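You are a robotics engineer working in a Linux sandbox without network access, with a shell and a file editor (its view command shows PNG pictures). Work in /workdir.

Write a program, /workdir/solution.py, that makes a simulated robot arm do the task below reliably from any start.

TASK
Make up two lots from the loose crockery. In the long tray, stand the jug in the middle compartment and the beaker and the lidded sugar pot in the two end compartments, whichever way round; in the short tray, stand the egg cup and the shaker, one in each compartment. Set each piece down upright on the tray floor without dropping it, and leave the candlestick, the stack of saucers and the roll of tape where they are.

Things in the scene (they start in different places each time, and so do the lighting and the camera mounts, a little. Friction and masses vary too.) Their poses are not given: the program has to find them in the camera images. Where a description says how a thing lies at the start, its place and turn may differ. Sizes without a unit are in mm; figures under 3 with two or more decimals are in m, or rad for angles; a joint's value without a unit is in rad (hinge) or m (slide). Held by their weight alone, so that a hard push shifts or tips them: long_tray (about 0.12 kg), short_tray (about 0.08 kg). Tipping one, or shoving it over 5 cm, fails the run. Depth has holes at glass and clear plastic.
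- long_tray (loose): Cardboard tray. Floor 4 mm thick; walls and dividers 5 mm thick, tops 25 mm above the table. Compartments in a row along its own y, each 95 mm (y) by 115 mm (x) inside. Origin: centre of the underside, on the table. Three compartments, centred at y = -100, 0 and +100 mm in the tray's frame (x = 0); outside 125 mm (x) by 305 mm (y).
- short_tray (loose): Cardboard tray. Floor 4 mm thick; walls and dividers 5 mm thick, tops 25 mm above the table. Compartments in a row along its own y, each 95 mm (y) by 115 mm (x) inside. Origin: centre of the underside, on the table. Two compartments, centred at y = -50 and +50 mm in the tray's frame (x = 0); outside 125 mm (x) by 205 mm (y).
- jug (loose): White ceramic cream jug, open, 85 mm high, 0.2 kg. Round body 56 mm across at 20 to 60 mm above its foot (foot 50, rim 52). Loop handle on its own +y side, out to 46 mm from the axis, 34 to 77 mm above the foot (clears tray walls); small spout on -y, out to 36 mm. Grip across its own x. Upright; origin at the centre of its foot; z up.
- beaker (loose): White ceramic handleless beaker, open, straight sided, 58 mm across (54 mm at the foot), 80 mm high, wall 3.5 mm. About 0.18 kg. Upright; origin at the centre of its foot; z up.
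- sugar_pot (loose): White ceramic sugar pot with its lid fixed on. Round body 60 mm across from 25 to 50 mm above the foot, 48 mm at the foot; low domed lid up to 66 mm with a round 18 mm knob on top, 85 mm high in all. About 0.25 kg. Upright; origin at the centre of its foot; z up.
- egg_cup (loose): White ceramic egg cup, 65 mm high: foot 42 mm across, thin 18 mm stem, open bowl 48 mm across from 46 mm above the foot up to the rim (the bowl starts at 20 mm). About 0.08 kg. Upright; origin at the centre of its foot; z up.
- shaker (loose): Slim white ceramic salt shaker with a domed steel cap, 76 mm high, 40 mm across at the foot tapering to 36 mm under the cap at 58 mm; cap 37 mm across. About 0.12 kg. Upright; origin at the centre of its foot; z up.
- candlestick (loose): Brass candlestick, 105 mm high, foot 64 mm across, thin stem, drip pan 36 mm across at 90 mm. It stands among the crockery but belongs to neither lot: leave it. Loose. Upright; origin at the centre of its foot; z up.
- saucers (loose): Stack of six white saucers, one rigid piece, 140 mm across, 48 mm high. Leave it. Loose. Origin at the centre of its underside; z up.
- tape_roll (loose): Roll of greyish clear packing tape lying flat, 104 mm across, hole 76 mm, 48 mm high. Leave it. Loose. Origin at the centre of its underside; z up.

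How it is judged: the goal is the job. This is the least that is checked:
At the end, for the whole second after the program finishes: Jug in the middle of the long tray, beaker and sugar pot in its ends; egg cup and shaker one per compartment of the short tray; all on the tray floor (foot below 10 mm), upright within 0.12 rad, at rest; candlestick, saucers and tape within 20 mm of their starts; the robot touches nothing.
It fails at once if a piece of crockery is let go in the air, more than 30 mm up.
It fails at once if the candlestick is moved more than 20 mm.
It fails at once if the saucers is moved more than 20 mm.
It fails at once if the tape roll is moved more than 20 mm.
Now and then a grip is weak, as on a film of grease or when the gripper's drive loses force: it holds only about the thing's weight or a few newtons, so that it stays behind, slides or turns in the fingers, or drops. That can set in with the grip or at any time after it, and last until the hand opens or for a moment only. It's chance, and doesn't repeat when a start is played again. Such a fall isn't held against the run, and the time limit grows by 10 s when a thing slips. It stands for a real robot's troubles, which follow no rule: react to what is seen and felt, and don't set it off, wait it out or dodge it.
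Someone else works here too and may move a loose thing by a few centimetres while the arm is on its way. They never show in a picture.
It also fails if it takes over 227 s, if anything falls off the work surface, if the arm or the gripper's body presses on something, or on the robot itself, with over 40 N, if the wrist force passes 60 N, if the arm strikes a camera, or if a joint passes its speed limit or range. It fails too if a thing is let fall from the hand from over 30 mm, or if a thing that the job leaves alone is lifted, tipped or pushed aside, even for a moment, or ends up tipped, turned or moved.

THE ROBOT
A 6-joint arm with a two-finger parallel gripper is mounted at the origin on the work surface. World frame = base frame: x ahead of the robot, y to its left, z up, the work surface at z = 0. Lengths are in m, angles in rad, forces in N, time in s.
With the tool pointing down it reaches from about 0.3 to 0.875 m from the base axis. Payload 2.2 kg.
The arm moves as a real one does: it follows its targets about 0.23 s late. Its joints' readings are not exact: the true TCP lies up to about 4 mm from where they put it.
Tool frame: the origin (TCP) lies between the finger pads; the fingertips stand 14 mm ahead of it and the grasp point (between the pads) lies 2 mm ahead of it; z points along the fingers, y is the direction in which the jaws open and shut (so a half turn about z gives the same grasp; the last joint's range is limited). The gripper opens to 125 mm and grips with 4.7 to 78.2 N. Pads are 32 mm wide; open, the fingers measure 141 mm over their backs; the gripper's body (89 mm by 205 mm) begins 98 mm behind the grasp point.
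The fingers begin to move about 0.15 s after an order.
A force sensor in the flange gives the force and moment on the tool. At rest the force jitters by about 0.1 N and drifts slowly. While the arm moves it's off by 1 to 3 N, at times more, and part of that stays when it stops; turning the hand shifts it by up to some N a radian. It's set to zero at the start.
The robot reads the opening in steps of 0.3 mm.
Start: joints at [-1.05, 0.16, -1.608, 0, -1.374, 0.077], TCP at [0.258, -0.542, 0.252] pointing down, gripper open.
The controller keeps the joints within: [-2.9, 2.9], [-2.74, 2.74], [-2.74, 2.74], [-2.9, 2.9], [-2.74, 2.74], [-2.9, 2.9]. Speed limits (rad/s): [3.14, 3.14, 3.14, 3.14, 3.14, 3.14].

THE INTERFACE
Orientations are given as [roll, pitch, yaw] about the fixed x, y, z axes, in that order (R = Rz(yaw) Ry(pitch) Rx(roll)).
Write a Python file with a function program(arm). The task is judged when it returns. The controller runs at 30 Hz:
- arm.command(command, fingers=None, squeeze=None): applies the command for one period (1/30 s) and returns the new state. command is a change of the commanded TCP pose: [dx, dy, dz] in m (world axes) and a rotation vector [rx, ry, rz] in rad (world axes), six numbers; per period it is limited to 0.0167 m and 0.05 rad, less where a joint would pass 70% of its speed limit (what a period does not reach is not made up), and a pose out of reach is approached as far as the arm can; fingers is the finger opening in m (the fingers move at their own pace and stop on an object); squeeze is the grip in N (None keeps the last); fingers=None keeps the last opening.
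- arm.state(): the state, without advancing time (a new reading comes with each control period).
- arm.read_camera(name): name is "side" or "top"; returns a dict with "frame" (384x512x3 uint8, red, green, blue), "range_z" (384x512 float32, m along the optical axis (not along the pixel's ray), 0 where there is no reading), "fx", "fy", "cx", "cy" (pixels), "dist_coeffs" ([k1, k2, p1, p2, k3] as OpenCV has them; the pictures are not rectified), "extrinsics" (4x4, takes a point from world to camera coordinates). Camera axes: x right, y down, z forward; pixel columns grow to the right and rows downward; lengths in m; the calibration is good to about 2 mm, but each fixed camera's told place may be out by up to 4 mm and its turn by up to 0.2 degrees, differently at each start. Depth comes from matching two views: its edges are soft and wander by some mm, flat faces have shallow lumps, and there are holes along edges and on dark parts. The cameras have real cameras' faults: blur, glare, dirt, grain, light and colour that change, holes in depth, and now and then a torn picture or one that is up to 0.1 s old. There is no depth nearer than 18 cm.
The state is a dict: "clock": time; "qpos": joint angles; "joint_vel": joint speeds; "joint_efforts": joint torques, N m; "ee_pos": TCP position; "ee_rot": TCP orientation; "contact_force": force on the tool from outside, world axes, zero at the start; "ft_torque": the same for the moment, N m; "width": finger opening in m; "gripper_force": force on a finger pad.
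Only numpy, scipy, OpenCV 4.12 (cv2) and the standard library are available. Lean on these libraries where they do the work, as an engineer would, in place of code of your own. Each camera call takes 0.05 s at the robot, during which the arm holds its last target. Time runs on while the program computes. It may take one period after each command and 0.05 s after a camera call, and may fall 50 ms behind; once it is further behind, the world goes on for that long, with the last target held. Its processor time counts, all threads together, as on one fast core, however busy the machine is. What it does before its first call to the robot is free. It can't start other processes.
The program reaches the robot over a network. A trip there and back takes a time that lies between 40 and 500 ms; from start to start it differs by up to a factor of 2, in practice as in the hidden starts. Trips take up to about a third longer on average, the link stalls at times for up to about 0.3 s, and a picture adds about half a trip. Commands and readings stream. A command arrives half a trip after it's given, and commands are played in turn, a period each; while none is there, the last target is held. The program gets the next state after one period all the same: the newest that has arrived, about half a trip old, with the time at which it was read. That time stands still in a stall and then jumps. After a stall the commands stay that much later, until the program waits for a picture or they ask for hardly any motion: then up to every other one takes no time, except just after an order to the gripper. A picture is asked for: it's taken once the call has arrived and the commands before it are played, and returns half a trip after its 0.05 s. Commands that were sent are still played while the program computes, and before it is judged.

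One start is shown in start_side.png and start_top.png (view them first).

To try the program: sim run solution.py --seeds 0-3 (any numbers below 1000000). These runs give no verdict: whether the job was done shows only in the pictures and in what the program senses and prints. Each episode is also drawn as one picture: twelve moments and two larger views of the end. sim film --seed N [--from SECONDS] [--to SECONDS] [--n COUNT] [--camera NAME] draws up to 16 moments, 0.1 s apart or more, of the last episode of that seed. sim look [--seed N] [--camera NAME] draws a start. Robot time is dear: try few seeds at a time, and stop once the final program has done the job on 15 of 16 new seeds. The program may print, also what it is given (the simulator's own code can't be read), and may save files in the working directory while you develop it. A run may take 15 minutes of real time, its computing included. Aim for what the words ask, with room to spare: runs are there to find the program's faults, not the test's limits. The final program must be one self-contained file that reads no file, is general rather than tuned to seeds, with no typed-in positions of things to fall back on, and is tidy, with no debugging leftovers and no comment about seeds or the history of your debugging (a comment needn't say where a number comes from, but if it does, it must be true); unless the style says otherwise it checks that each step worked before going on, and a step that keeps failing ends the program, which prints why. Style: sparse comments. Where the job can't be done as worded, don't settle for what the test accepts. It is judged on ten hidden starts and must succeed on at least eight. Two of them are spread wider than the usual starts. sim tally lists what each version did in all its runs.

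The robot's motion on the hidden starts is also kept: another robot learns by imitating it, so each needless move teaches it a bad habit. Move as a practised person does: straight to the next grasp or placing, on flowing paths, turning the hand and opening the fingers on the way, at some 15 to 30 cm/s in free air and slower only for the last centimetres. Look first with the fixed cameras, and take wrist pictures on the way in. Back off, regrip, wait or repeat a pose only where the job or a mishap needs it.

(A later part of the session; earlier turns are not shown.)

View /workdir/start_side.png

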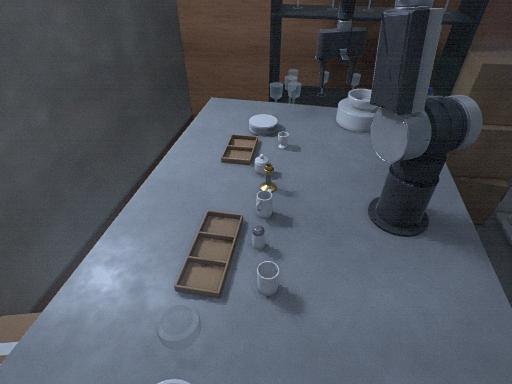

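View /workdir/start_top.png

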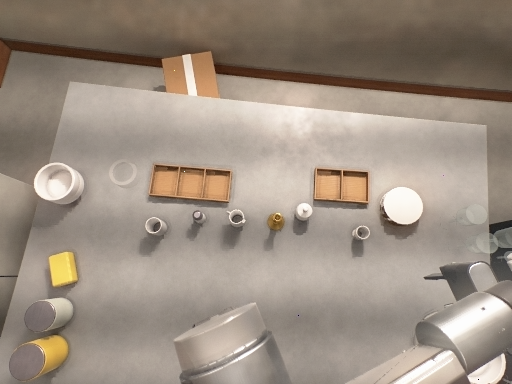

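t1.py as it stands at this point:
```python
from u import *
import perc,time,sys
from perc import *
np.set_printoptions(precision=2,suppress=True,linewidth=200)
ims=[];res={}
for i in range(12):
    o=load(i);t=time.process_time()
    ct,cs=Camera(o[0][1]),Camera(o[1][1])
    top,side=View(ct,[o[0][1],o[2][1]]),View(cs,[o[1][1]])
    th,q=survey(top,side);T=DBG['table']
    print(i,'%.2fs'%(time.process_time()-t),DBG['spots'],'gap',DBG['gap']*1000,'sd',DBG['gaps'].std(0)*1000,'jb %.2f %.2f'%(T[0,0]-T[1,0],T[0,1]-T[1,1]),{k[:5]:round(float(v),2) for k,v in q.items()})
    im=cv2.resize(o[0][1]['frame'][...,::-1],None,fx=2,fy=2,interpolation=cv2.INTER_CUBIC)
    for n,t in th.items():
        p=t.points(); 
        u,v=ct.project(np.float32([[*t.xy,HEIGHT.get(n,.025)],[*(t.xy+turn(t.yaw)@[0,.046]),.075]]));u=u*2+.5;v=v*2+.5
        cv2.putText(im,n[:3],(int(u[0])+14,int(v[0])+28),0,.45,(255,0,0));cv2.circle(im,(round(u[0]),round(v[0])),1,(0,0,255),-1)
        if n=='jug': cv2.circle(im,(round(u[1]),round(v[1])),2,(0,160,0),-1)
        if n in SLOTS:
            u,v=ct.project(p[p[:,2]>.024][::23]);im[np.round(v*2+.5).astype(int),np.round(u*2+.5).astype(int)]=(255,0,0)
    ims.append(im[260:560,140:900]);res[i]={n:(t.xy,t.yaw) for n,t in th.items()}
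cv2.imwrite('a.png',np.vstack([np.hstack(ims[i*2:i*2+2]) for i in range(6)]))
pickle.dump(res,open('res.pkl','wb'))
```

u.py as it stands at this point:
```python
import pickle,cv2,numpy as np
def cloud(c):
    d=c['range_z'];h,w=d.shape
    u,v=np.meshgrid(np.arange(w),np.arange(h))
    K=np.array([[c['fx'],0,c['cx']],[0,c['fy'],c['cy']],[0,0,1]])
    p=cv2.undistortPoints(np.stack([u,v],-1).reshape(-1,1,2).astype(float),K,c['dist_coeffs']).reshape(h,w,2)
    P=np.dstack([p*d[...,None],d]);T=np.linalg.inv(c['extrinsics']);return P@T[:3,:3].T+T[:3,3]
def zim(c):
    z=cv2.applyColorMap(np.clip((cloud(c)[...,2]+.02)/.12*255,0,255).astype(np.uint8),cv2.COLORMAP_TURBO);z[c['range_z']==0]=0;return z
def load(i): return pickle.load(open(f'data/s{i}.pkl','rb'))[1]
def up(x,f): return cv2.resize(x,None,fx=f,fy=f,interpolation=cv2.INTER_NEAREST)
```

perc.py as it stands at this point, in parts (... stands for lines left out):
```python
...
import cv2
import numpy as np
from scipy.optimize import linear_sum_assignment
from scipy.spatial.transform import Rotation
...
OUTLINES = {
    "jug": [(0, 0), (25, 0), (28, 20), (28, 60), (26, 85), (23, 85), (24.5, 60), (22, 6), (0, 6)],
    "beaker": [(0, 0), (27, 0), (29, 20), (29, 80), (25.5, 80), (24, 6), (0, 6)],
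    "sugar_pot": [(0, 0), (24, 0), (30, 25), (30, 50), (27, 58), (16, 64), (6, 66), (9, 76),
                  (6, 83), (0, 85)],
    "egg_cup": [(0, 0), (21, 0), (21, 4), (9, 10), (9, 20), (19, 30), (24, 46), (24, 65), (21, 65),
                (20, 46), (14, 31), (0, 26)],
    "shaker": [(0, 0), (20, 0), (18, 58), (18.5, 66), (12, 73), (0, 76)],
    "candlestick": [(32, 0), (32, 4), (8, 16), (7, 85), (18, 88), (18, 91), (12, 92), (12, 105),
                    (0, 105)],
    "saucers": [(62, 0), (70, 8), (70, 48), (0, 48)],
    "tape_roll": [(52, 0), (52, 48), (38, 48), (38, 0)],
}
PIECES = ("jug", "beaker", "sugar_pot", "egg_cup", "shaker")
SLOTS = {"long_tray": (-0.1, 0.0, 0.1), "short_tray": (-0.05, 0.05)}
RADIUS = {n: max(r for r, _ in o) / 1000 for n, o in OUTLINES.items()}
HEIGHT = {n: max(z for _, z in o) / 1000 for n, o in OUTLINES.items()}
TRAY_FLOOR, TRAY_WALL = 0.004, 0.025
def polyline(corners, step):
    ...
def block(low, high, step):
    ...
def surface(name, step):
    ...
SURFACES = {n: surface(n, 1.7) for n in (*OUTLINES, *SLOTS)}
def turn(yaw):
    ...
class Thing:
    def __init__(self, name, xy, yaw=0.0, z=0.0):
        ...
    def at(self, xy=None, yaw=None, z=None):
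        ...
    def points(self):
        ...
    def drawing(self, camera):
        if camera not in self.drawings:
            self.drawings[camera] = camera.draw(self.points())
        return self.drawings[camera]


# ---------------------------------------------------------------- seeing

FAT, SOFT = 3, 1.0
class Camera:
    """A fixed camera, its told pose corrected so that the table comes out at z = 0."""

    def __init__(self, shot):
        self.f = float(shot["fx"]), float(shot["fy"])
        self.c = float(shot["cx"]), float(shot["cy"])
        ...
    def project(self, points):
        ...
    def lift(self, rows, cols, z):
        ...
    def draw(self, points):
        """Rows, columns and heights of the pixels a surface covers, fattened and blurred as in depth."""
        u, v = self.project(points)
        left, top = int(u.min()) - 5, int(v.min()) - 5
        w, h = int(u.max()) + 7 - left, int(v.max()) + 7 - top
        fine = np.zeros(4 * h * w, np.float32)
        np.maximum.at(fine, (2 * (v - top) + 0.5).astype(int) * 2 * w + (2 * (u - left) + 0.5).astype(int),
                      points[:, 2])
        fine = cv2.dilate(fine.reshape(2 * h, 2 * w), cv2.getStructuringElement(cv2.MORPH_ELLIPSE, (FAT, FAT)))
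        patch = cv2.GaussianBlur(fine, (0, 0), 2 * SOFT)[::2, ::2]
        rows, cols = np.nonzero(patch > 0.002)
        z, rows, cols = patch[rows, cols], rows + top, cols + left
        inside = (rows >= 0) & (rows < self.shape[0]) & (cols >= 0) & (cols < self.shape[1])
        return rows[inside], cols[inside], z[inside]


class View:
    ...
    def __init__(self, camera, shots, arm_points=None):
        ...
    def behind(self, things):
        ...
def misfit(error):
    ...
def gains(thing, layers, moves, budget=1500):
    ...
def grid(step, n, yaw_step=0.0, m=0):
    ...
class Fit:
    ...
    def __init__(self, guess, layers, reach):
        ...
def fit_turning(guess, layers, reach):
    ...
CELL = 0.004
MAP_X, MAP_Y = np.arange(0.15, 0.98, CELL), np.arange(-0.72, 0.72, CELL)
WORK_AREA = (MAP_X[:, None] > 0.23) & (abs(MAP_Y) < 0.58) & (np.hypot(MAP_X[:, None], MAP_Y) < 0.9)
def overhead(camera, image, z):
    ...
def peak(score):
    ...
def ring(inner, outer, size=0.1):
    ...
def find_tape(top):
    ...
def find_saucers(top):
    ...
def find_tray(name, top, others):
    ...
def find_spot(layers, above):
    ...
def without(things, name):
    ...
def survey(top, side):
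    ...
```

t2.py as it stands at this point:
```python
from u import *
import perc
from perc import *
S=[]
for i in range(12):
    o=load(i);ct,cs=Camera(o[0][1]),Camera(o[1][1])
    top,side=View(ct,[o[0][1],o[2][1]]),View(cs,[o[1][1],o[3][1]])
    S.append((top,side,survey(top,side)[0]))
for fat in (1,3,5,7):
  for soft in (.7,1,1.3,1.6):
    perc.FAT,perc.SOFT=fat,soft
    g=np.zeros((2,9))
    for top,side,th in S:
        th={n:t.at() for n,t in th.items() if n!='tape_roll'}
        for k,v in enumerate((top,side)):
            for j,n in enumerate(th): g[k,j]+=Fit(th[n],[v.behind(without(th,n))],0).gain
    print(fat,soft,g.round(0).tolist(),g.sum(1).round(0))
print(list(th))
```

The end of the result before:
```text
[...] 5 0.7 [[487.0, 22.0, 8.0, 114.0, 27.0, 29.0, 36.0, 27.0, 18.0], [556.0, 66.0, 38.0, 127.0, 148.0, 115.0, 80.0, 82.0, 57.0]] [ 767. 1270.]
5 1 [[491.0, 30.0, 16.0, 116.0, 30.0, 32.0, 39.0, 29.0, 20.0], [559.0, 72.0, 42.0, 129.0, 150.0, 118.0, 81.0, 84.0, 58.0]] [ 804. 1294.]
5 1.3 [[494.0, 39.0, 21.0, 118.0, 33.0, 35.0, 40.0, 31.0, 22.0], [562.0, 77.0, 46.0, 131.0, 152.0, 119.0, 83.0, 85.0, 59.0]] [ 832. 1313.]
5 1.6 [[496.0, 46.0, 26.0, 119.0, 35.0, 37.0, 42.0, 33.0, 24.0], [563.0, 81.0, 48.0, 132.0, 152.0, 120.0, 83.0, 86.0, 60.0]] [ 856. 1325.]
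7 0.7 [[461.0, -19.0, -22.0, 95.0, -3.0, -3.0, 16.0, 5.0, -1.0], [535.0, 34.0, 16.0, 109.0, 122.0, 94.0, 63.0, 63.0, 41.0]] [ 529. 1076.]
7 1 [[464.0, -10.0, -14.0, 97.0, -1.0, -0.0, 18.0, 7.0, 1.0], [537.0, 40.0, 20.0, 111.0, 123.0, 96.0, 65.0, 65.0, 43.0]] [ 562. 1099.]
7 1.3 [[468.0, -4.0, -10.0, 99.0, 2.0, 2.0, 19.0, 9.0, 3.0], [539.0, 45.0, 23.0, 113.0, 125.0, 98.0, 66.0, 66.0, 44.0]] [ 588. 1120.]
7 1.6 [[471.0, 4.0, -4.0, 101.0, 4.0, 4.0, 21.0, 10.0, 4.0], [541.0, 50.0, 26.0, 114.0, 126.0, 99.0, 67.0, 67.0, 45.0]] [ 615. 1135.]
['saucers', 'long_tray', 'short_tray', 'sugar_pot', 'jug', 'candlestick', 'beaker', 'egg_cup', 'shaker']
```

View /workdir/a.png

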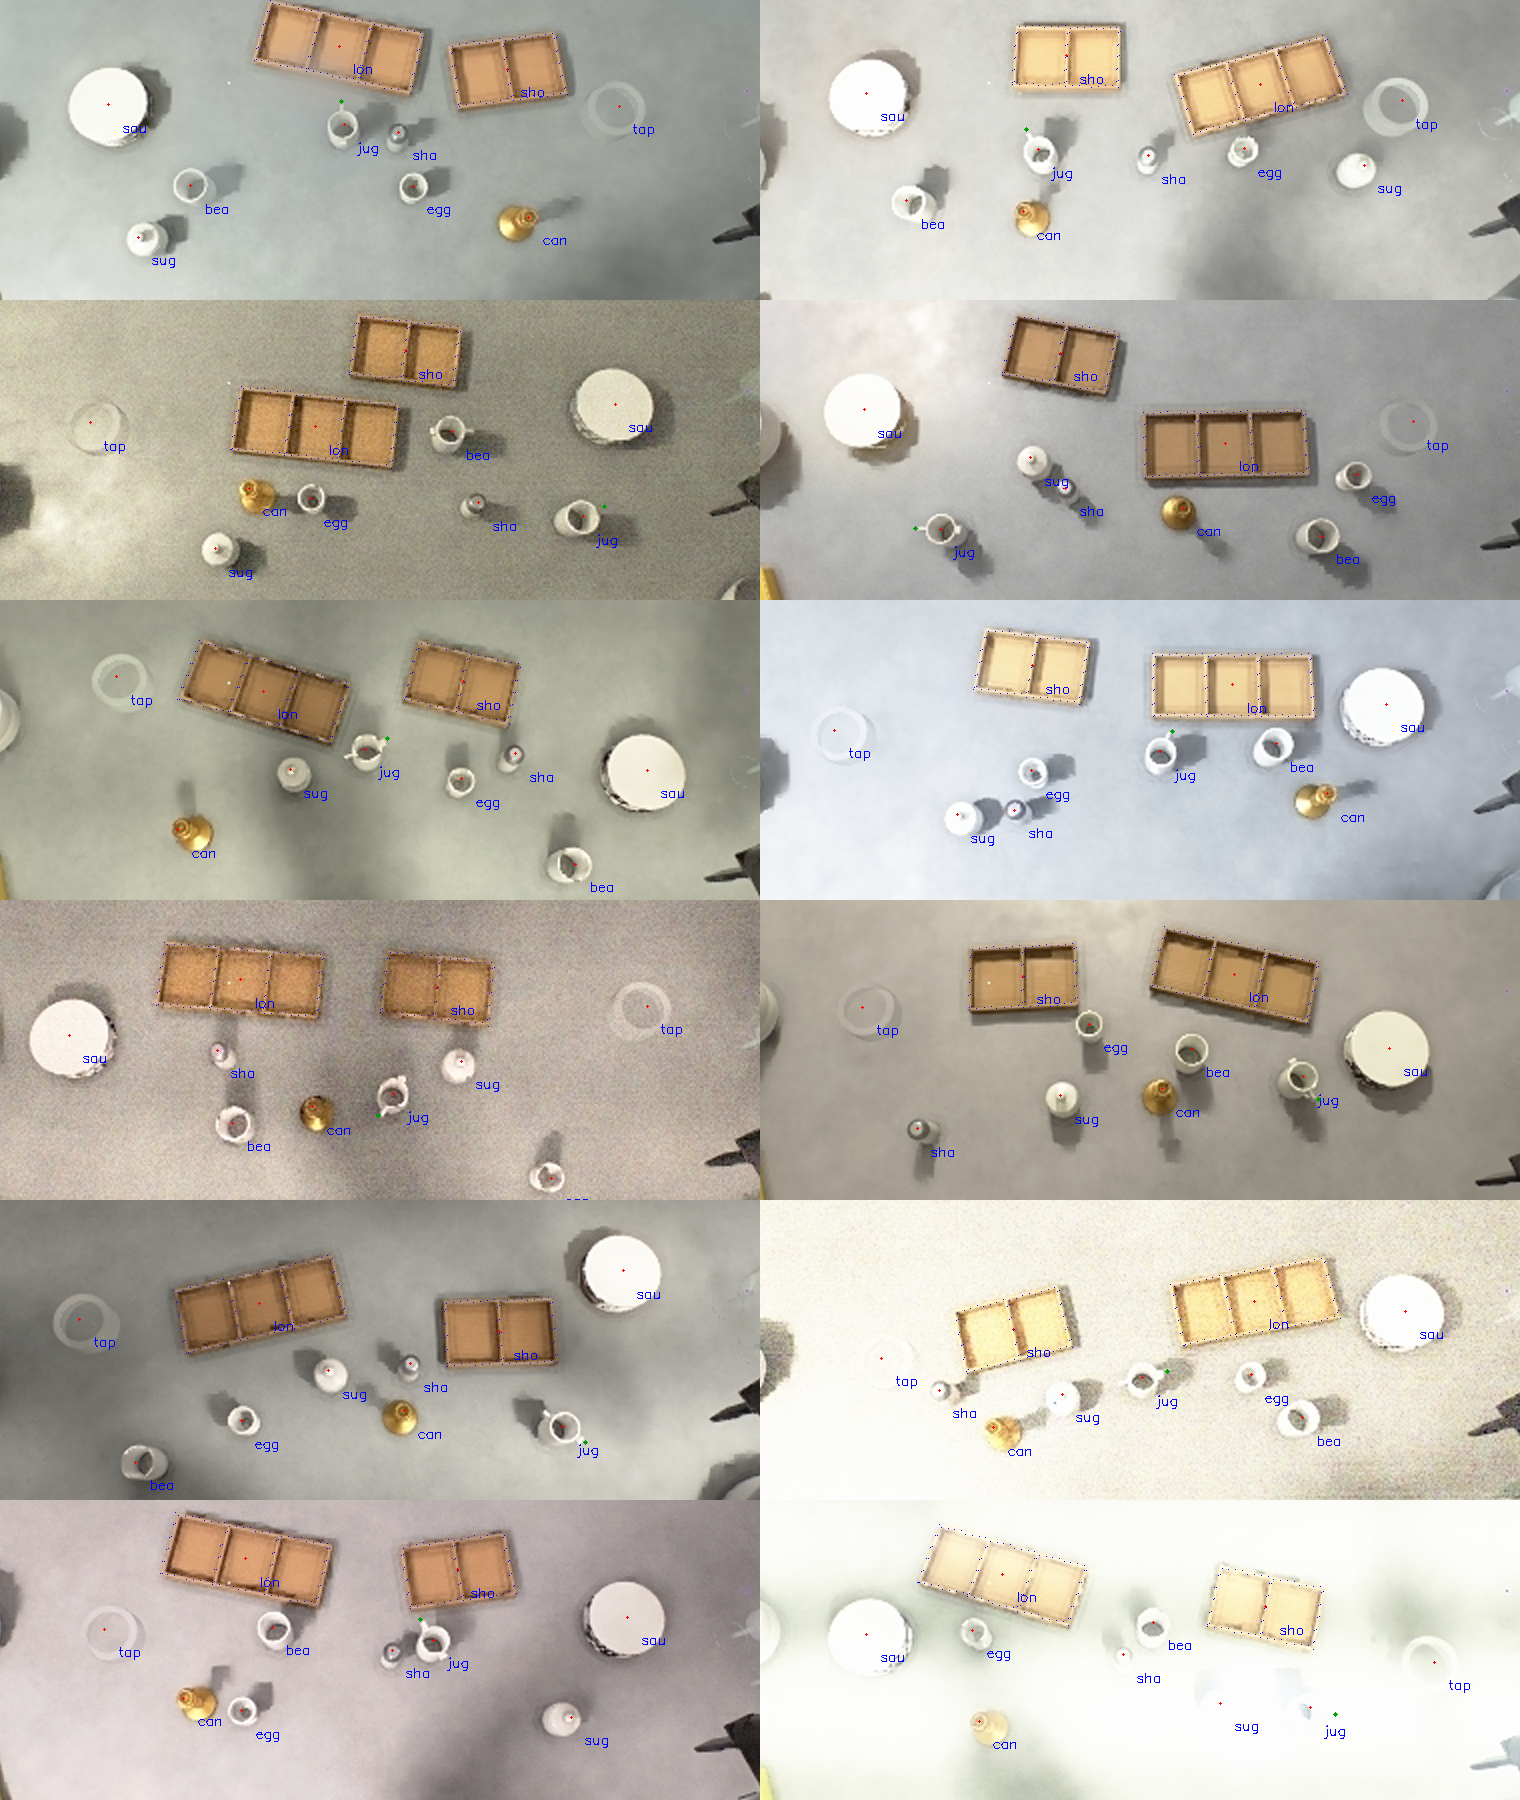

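```bash
cd /workdir; export OMP_NUM_THREADS=1 OPENBLAS_NUM_THREADS=1; python3 - <<'E'
s=open('perc.py').read()
a=s.index('        fine = np.zeros(4');b=s.index("        rows, cols = np.nonzero(patch")
s=s[:a]+'''        fine = np.zeros((FINE * h, FINE * w), np.float32)
        cells = (FINE * (v - top) + 0.5).astype(int) * FINE * w + (FINE * (u - left) + 0.5).astype(int)
        np.maximum.at(fine.ravel(), cells, points[:, 2])
        fine = cv2.morphologyEx(fine, cv2.MORPH_CLOSE, np.ones((3, 3), np.uint8))
        if FAT==1: fine=(fine+cv2.erode(fine,cv2.getStructuringElement(cv2.MORPH_CROSS,(3,3))))/2
        if FAT==2: fine=cv2.erode(fine,cv2.getStructuringElement(cv2.MORPH_CROSS,(3,3)))
        patch = cv2.GaussianBlur(fine, (0, 0), FINE * SOFT)[::FINE, ::FINE]
'''+s[b:]
s=s.replace("FAT, SOFT = 3, 1.0","FAT, SOFT, FINE = 0, 1.4, 3")
open('perc.py','w').write(s)
s=open('t2.py').read()
s=s.replace("for fat in (1,3,5,7):","for perc.FINE,fat in ((2,0),(2,1),(3,0),(3,1),(3,2)):").replace("(.7,1,1.3,1.6)","(1.1,1.4,1.7)").replace("print(fat","print(perc.FINE,fat")
open('t2.py','w').write(s)
E
python3 t2.py; python3 t1.py | cut -c1-200
cat > t3.py <<'E'
from u import *
from perc import *
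R=[]
for i in (0,1,2,3,6,10):
    o=load(i);ct,cs=Camera(o[0][1]),Camera(o[1][1])
    top,side=View(ct,[o[0][1],o[2][1]]),View(cs,[o[1][1],o[3][1]])
    th=survey(top,side)[0];row=[]
    for n in ('jug','beaker','sugar_pot','egg_cup'):
      for v in (top,side):
        u,w=v.camera.project(np.float32([*th[n].xy,.045]));u=int(u);w=int(w)
        L=v.behind(th.values())[1][w-20:w+20,u-20:u+20]
        f=lambda z:cv2.applyColorMap(np.clip((z+.02)/.12*255,0,255).astype(np.uint8),cv2.COLORMAP_TURBO)
        a=f(L[...,0]);a[L[...,2]<1]=0
        row.append(np.vstack([a,f(L[...,1])]))
    R.append(np.hstack(row))
cv2.imwrite('b.png',up(np.vstack(R),4))
E
python3 t3.py
```

View /workdir/b.png

```text
2 0 1.1 [[535.0, 99.0, 63.0, 143.0, 86.0, 91.0, 72.0, 67.0, 55.0], [598.0, 124.0, 77.0, 154.0, 169.0, 168.0, 103.0, 110.0, 80.0]] [1209. 1584.]
2 0 1.4 [[536.0, 103.0, 67.0, 143.0, 89.0, 94.0, 74.0, 69.0, 57.0], [600.0, 127.0, 79.0, 155.0, 170.0, 169.0, 104.0, 111.0, 80.0]] [1231. 1594.]
2 0 1.7 [[536.0, 103.0, 69.0, 142.0, 88.0, 94.0, 74.0, 70.0, 57.0], [599.0, 127.0, 79.0, 154.0, 169.0, 168.0, 103.0, 110.0, 79.0]] [1233. 1588.]
2 1 1.1 [[538.0, 104.0, 68.0, 143.0, 92.0, 97.0, 75.0, 71.0, 59.0], [602.0, 128.0, 80.0, 155.0, 172.0, 170.0, 104.0, 111.0, 81.0]] [1247. 1602.]
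2 1 1.4 [[540.0, 105.0, 70.0, 143.0, 94.0, 99.0, 76.0, 73.0, 60.0], [603.0, 129.0, 81.0, 155.0, 173.0, 171.0, 104.0, 111.0, 81.0]] [1260. 1606.]
2 1 1.7 [[539.0, 105.0, 70.0, 142.0, 92.0, 98.0, 75.0, 72.0, 60.0], [602.0, 128.0, 80.0, 154.0, 171.0, 169.0, 102.0, 110.0, 79.0]] [1253. 1594.]
3 0 1.1 [[537.0, 100.0, 66.0, 143.0, 89.0, 94.0, 74.0, 69.0, 57.0], [600.0, 126.0, 79.0, 155.0, 171.0, 169.0, 104.0, 111.0, 81.0]] [1229. 1595.]
3 0 1.4 [[538.0, 104.0, 69.0, 144.0, 92.0, 97.0, 75.0, 71.0, 59.0], [601.0, 128.0, 80.0, 155.0, 172.0, 170.0, 104.0, 111.0, 81.0]] [1249. 1603.]
3 0 1.7 [[538.0, 105.0, 69.0, 142.0, 91.0, 97.0, 75.0, 72.0, 59.0], [600.0, 128.0, 80.0, 154.0, 170.0, 169.0, 103.0, 110.0, 80.0]] [1247. 1594.]
3 1 1.1 [[539.0, 103.0, 68.0, 143.0, 93.0, 97.0, 75.0, 71.0, 59.0], [602.0, 127.0, 80.0, 155.0, 173.0, 170.0, 104.0, 111.0, 81.0]] [1248. 1602.]
3 1 1.4 [[540.0, 105.0, 70.0, 143.0, 94.0, 100.0, 76.0, 73.0, 60.0], [603.0, 129.0, 81.0, 155.0, 173.0, 171.0, 104.0, 111.0, 81.0]] [1261. 1607.]
3 1 1.7 [[539.0, 105.0, 69.0, 142.0, 93.0, 98.0, 75.0, 73.0, 60.0], [602.0, 127.0, 80.0, 154.0, 171.0, 169.0, 102.0, 110.0, 79.0]] [1253. 1594.]
3 2 1.1 [[539.0, 103.0, 68.0, 142.0, 93.0, 98.0, 75.0, 72.0, 60.0], [603.0, 127.0, 79.0, 154.0, 172.0, 170.0, 102.0, 110.0, 80.0]] [1249. 1597.]
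3 2 1.4 [[541.0, 103.0, 69.0, 142.0, 94.0, 99.0, 75.0, 73.0, 61.0], [604.0, 127.0, 79.0, 154.0, 173.0, 170.0, 102.0, 110.0, 79.0]] [1257. 1598.]
3 2 1.7 [[539.0, 101.0, 68.0, 140.0, 92.0, 97.0, 74.0, 72.0, 60.0], [603.0, 125.0, 78.0, 153.0, 170.0, 168.0, 101.0, 108.0, 78.0]] [1244. 1584.]
['saucers', 'long_tray', 'short_tray', 'sugar_pot', 'jug', 'candlestick', 'beaker', 'egg_cup', 'shaker']
0 0.87s [2.69, 1.49, 1.31, 1.25, 1.01, 0.84, 0.28, 0.23] gap [-1. -1.] sd [1.58 3.19] jb -2.35 1.90 {'jug': 0.92, 'beake': 0.85, 'sugar': 0.98, 'egg_c': 0.87, 'shake': 0.91, 'candl': 0.77, 'long_': 0.
1 0.84s [2.24, 1.49, 1.27, 1.24, 1.13, 0.98, 0.11] gap [ 2. -1.] sd [2.   2.17] jb 0.33 -3.73 {'jug': 0.8, 'beake': 0.87, 'sugar': 0.97, 'egg_c': 0.86, 'shake': 0.84, 'candl': 0.96, 'long_': 0.76, 'sh
2 0.82s [2.5, 1.5, 1.41, 1.18, 1.17, 0.92, 0.16] gap [2. 0.] sd [2.31 2.47] jb -0.77 -0.13 {'jug': 0.73, 'beake': 0.76, 'sugar': 0.99, 'egg_c': 0.78, 'shake': 0.91, 'candl': 0.92, 'long_': 0.81, 'shor
3 0.85s [2.29, 1.36, 1.28, 1.19, 1.14, 1.06, 0.12] gap [-2. -2.] sd [2.03 2.1 ] jb 1.87 -1.42 {'jug': 0.91, 'beake': 0.82, 'sugar': 0.91, 'egg_c': 0.78, 'shake': 0.89, 'candl': 0.86, 'long_': 0.79, 's
4 0.91s [2.3, 1.4, 1.37, 1.2, 1.08, 0.89, 0.59, 0.59] gap [ 8. -2.] sd [3.45 3.84] jb 1.14 -1.49 {'jug': 0.83, 'beake': 0.84, 'sugar': 0.92, 'egg_c': 0.73, 'shake': 0.81, 'candl': 0.74, 'long_': 0.89,
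5 0.86s [2.46, 1.48, 1.42, 1.32, 1.14, 1.1, 0.19] gap [ 1. -1.] sd [1.68 2.43] jb 0.56 -1.83 {'jug': 0.78, 'beake': 0.87, 'sugar': 0.94, 'egg_c': 0.87, 'shake': 0.93, 'candl': 0.81, 'long_': 0.83, 'sh
6 0.92s [2.09, 1.28, 1.27, 1.21, 1.2, 1.13, 0.25, 0.14] gap [4. 0.] sd [2.27 2.36] jb 1.36 -3.17 {'jug': 0.81, 'beake': 0.91, 'sugar': 0.85, 'egg_c': 0.84, 'shake': 0.92, 'candl': 0.92, 'long_': 0.88,
7 0.90s [2.33, 1.65, 1.49, 1.18, 1.16, 1.05, 0.25] gap [6. 0.] sd [2.14 2.71] jb 1.53 -1.44 {'jug': 0.79, 'beake': 0.85, 'sugar': 0.98, 'egg_c': 0.82, 'shake': 1.0, 'candl': 0.89, 'long_': 0.84, 'shor
8 0.89s [2.19, 1.68, 1.37, 1.25, 1.11, 1.04, 0.19] gap [0. 4.] sd [1.68 4.44] jb 1.92 -4.48 {'jug': 0.86, 'beake': 0.84, 'sugar': 0.94, 'egg_c': 0.86, 'shake': 0.91, 'candl': 0.85, 'long_': 0.75, 'sho
9 0.88s [2.14, 1.56, 1.4, 1.29, 1.21, 1.0, 0.12] gap [-1.  4.] sd [2.17 3.81] jb 0.80 -1.33 {'jug': 0.8, 'beake': 0.7, 'sugar': 0.96, 'egg_c': 0.7, 'shake': 0.95, 'candl': 0.92, 'long_': 0.62, 'short'
10 0.90s [2.2, 1.41, 1.4, 1.4, 1.26, 1.09, 0.28, 0.28] gap [0. 2.] sd [1.84 4.58] jb 0.92 -2.54 {'jug': 0.72, 'beake': 0.88, 'sugar': 0.95, 'egg_c': 0.87, 'shake': 1.01, 'candl': 0.95, 'long_': 0.78, 
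11 0.86s [2.15, 1.49, 1.41, 1.28, 1.25, 1.22, 0.32, 0.25] gap [ 7. -5.] sd [1.16 2.31] jb 1.38 -1.45 {'jug': 0.81, 'beake': 0.87, 'sugar': 1.0, 'egg_c': 0.9, 'shake': 0.97, 'candl': 1.0, 'long_': 0.85
```

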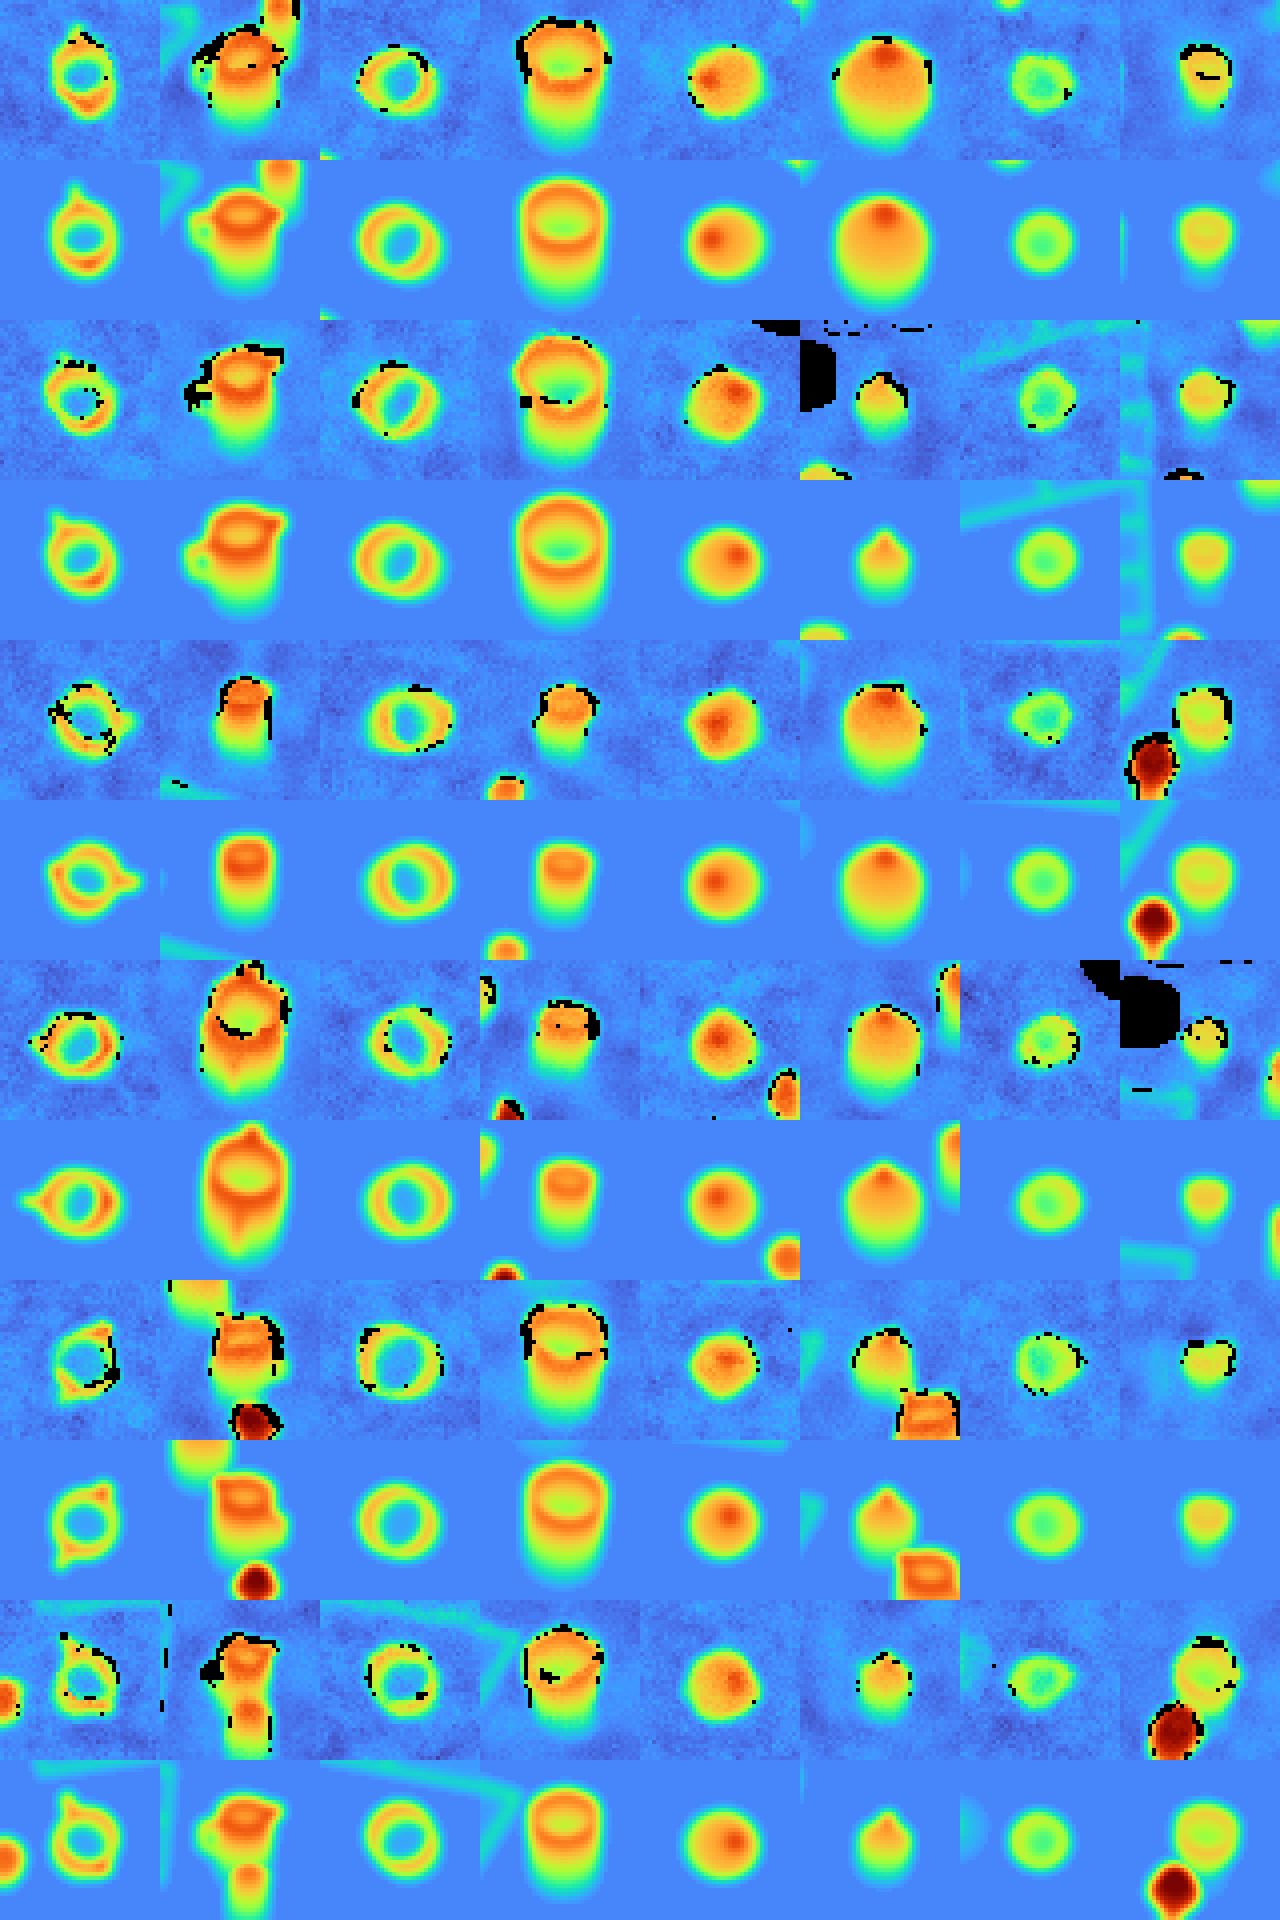

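```bash
cd /workdir; export OMP_NUM_THREADS=1 OPENBLAS_NUM_THREADS=1; sed -i 's/FAT, SOFT, FINE = 0, 1.4, 3/FAT, SOFT, FINE = 1, 1.35, 2/' perc.py
cat > t4.py <<'E'
from u import *
import perc
from perc import *
np.set_printoptions(precision=1,suppress=True,linewidth=200)
S=[]
for i in range(12):
    o=load(i);ct,cs=Camera(o[0][1]),Camera(o[1][1])
    top,side=View(ct,[o[0][1],o[2][1]]),View(cs,[o[1][1],o[3][1]])
    S.append((top,side,survey(top,side)[0],o))
def ev(tag,mode=0):
    M=[];G=0
    for top,side,th,o in S:
        vs={0:[[top,side]],1:[[top],[side]],2:[[top]],3:[[side]],4:[[View(top.camera,[o[0][1]]),View(side.camera,[o[1][1]])]],5:[[top,View(side.camera,[o[1][1]])]]}[mode]
        g=np.zeros((2,2))
        for V in vs:
          for a,n in enumerate(('jug','beaker')):
            L=[v.behind(without(th,n)) for v in V]
            for b,m in enumerate(('jug','beaker')): g[a,b]+=fit_turning(Thing(m,th[n].xy),L,0).gain
        M.append(g[0,0]+g[1,1]-g[0,1]-g[1,0]);G=G+np.diag(g)
    print(tag,np.array(M),G,'%.2f'%(np.mean(M)/np.std(M)))
for m in range(6): ev('mode%d'%m,m)
for ol in ([(0,0),(27,0),(29,80),(25.5,80),(23.5,6),(0,6)],[(0,0),(27,0),(29,8),(29,80),(25.5,80),(25.5,6),(0,6)]):
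    OUTLINES['beaker']=ol;SURFACES['beaker']=surface('beaker',1.7);ev(str(ol))
step=1.7
OUTLINES['jb']=OUTLINES['jug']
for hw in (1.5,3):
 for sw in (3,6):
  for sz in (78,82):
    handle = polyline([(0, 27, 74), (0, 43, 72), (0, 43, 50), (0, 28, 37)], step)
    spout = polyline([(0, -25, sz-6), (0, -33, sz)], step)
    SURFACES['jug']=np.vstack([surface('jb',1.7),(handle[:, None] + block((-hw, -3, -3), (hw, 3, 3), 3)).reshape(-1, 3)/1000,(spout[:, None] + block((-sw, -3, -3), (sw, 3, 3), 2)).reshape(-1, 3)/1000]).astype(np.float32)
    ev(f'{hw} {sw} {sz}')
R=[]
for top,side,th,o in S:
    row=[]
    for n in ('jug','beaker'):
      for k,v in enumerate((top,side)):
        u,w=v.camera.project(np.float32([*th[n].xy,.055]));u=int(u);w=int(w)
        row.append(cv2.resize(o[k][1]['frame'][w-20:w+20,u-20:u+20,::-1],None,fx=5,fy=5,interpolation=cv2.INTER_CUBIC))
    R.append(np.hstack(row))
cv2.imwrite('b.png',np.hstack([np.vstack(R[:6]),np.vstack(R[6:])]))
E
python3 t4.py
```

View /workdir/b.png

```text
mode0 [4.1 4.8 0.9 4.3 2.4 2.6 4.6 3.  6.6 2.4 3.7 3. ] [264.9 280.7] 2.52
mode1 [3.9 4.  1.  3.6 2.9 2.3 3.6 2.8 5.9 2.  3.5 2.2] [268.5 283.8] 2.65
mode2 [1.7 1.5 0.4 1.7 2.4 2.2 2.9 2.7 2.9 1.9 2.4 1.7] [96.8 95.9] 2.96
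mode3 [2.2 2.5 0.5 1.9 0.5 0.1 0.7 0.1 2.9 0.1 1.1 0.5] [171.7 187.8] 1.13
mode4 [4.3 4.5 0.6 3.1 2.4 1.7 4.1 2.6 5.7 2.2 3.2 2.5] [251.5 260.5] 2.31
mode5 [4.2 4.4 0.9 3.6 2.7 2.3 4.5 3.1 6.6 2.5 3.4 3. ] [261.3 273.3] 2.56
[(0, 0), (27, 0), (29, 80), (25.5, 80), (23.5, 6), (0, 6)] [4.7 4.7 1.2 4.2 2.4 2.3 4.5 2.9 6.6 2.5 3.6 2.8] [264.9 280.5] 2.50
[(0, 0), (27, 0), (29, 8), (29, 80), (25.5, 80), (25.5, 6), (0, 6)] [4.1 4.9 0.9 4.5 2.6 2.8 4.8 3.3 6.9 2.5 3.9 3.2] [264.9 281. ] 2.56
1.5 3 78 [2.9 4.4 1.  3.9 2.5 2.9 4.2 3.3 5.7 2.2 3.6 2.6] [265.5 281. ] 2.80
1.5 3 82 [3.  4.6 1.  4.  2.5 2.9 4.4 3.3 5.9 2.2 3.6 2.7] [266. 281.] 2.72
1.5 6 78 [3.3 4.5 1.  4.2 2.4 2.9 4.5 3.3 6.3 2.3 3.6 2.8] [265.7 281. ] 2.66
1.5 6 82 [3.5 4.8 1.  4.4 2.5 3.  4.7 3.4 6.6 2.3 3.7 2.9] [266.4 281. ] 2.58
3 3 78 [3.3 4.9 0.9 4.1 2.5 2.9 4.2 3.3 6.1 2.4 3.9 2.9] [264.5 281. ] 2.71
3 3 82 [3.5 4.7 1.1 4.2 2.5 3.1 4.3 3.3 6.3 2.3 3.8 3. ] [265.1 281. ] 2.78
3 6 78 [3.7 4.7 0.9 4.3 2.6 2.9 4.5 3.3 6.7 2.5 3.9 3.1] [264.7 281. ] 2.65
3 6 82 [4.  5.  0.9 4.5 2.6 2.8 4.8 3.3 6.9 2.5 3.9 3.2] [265. 281.] 2.55
```

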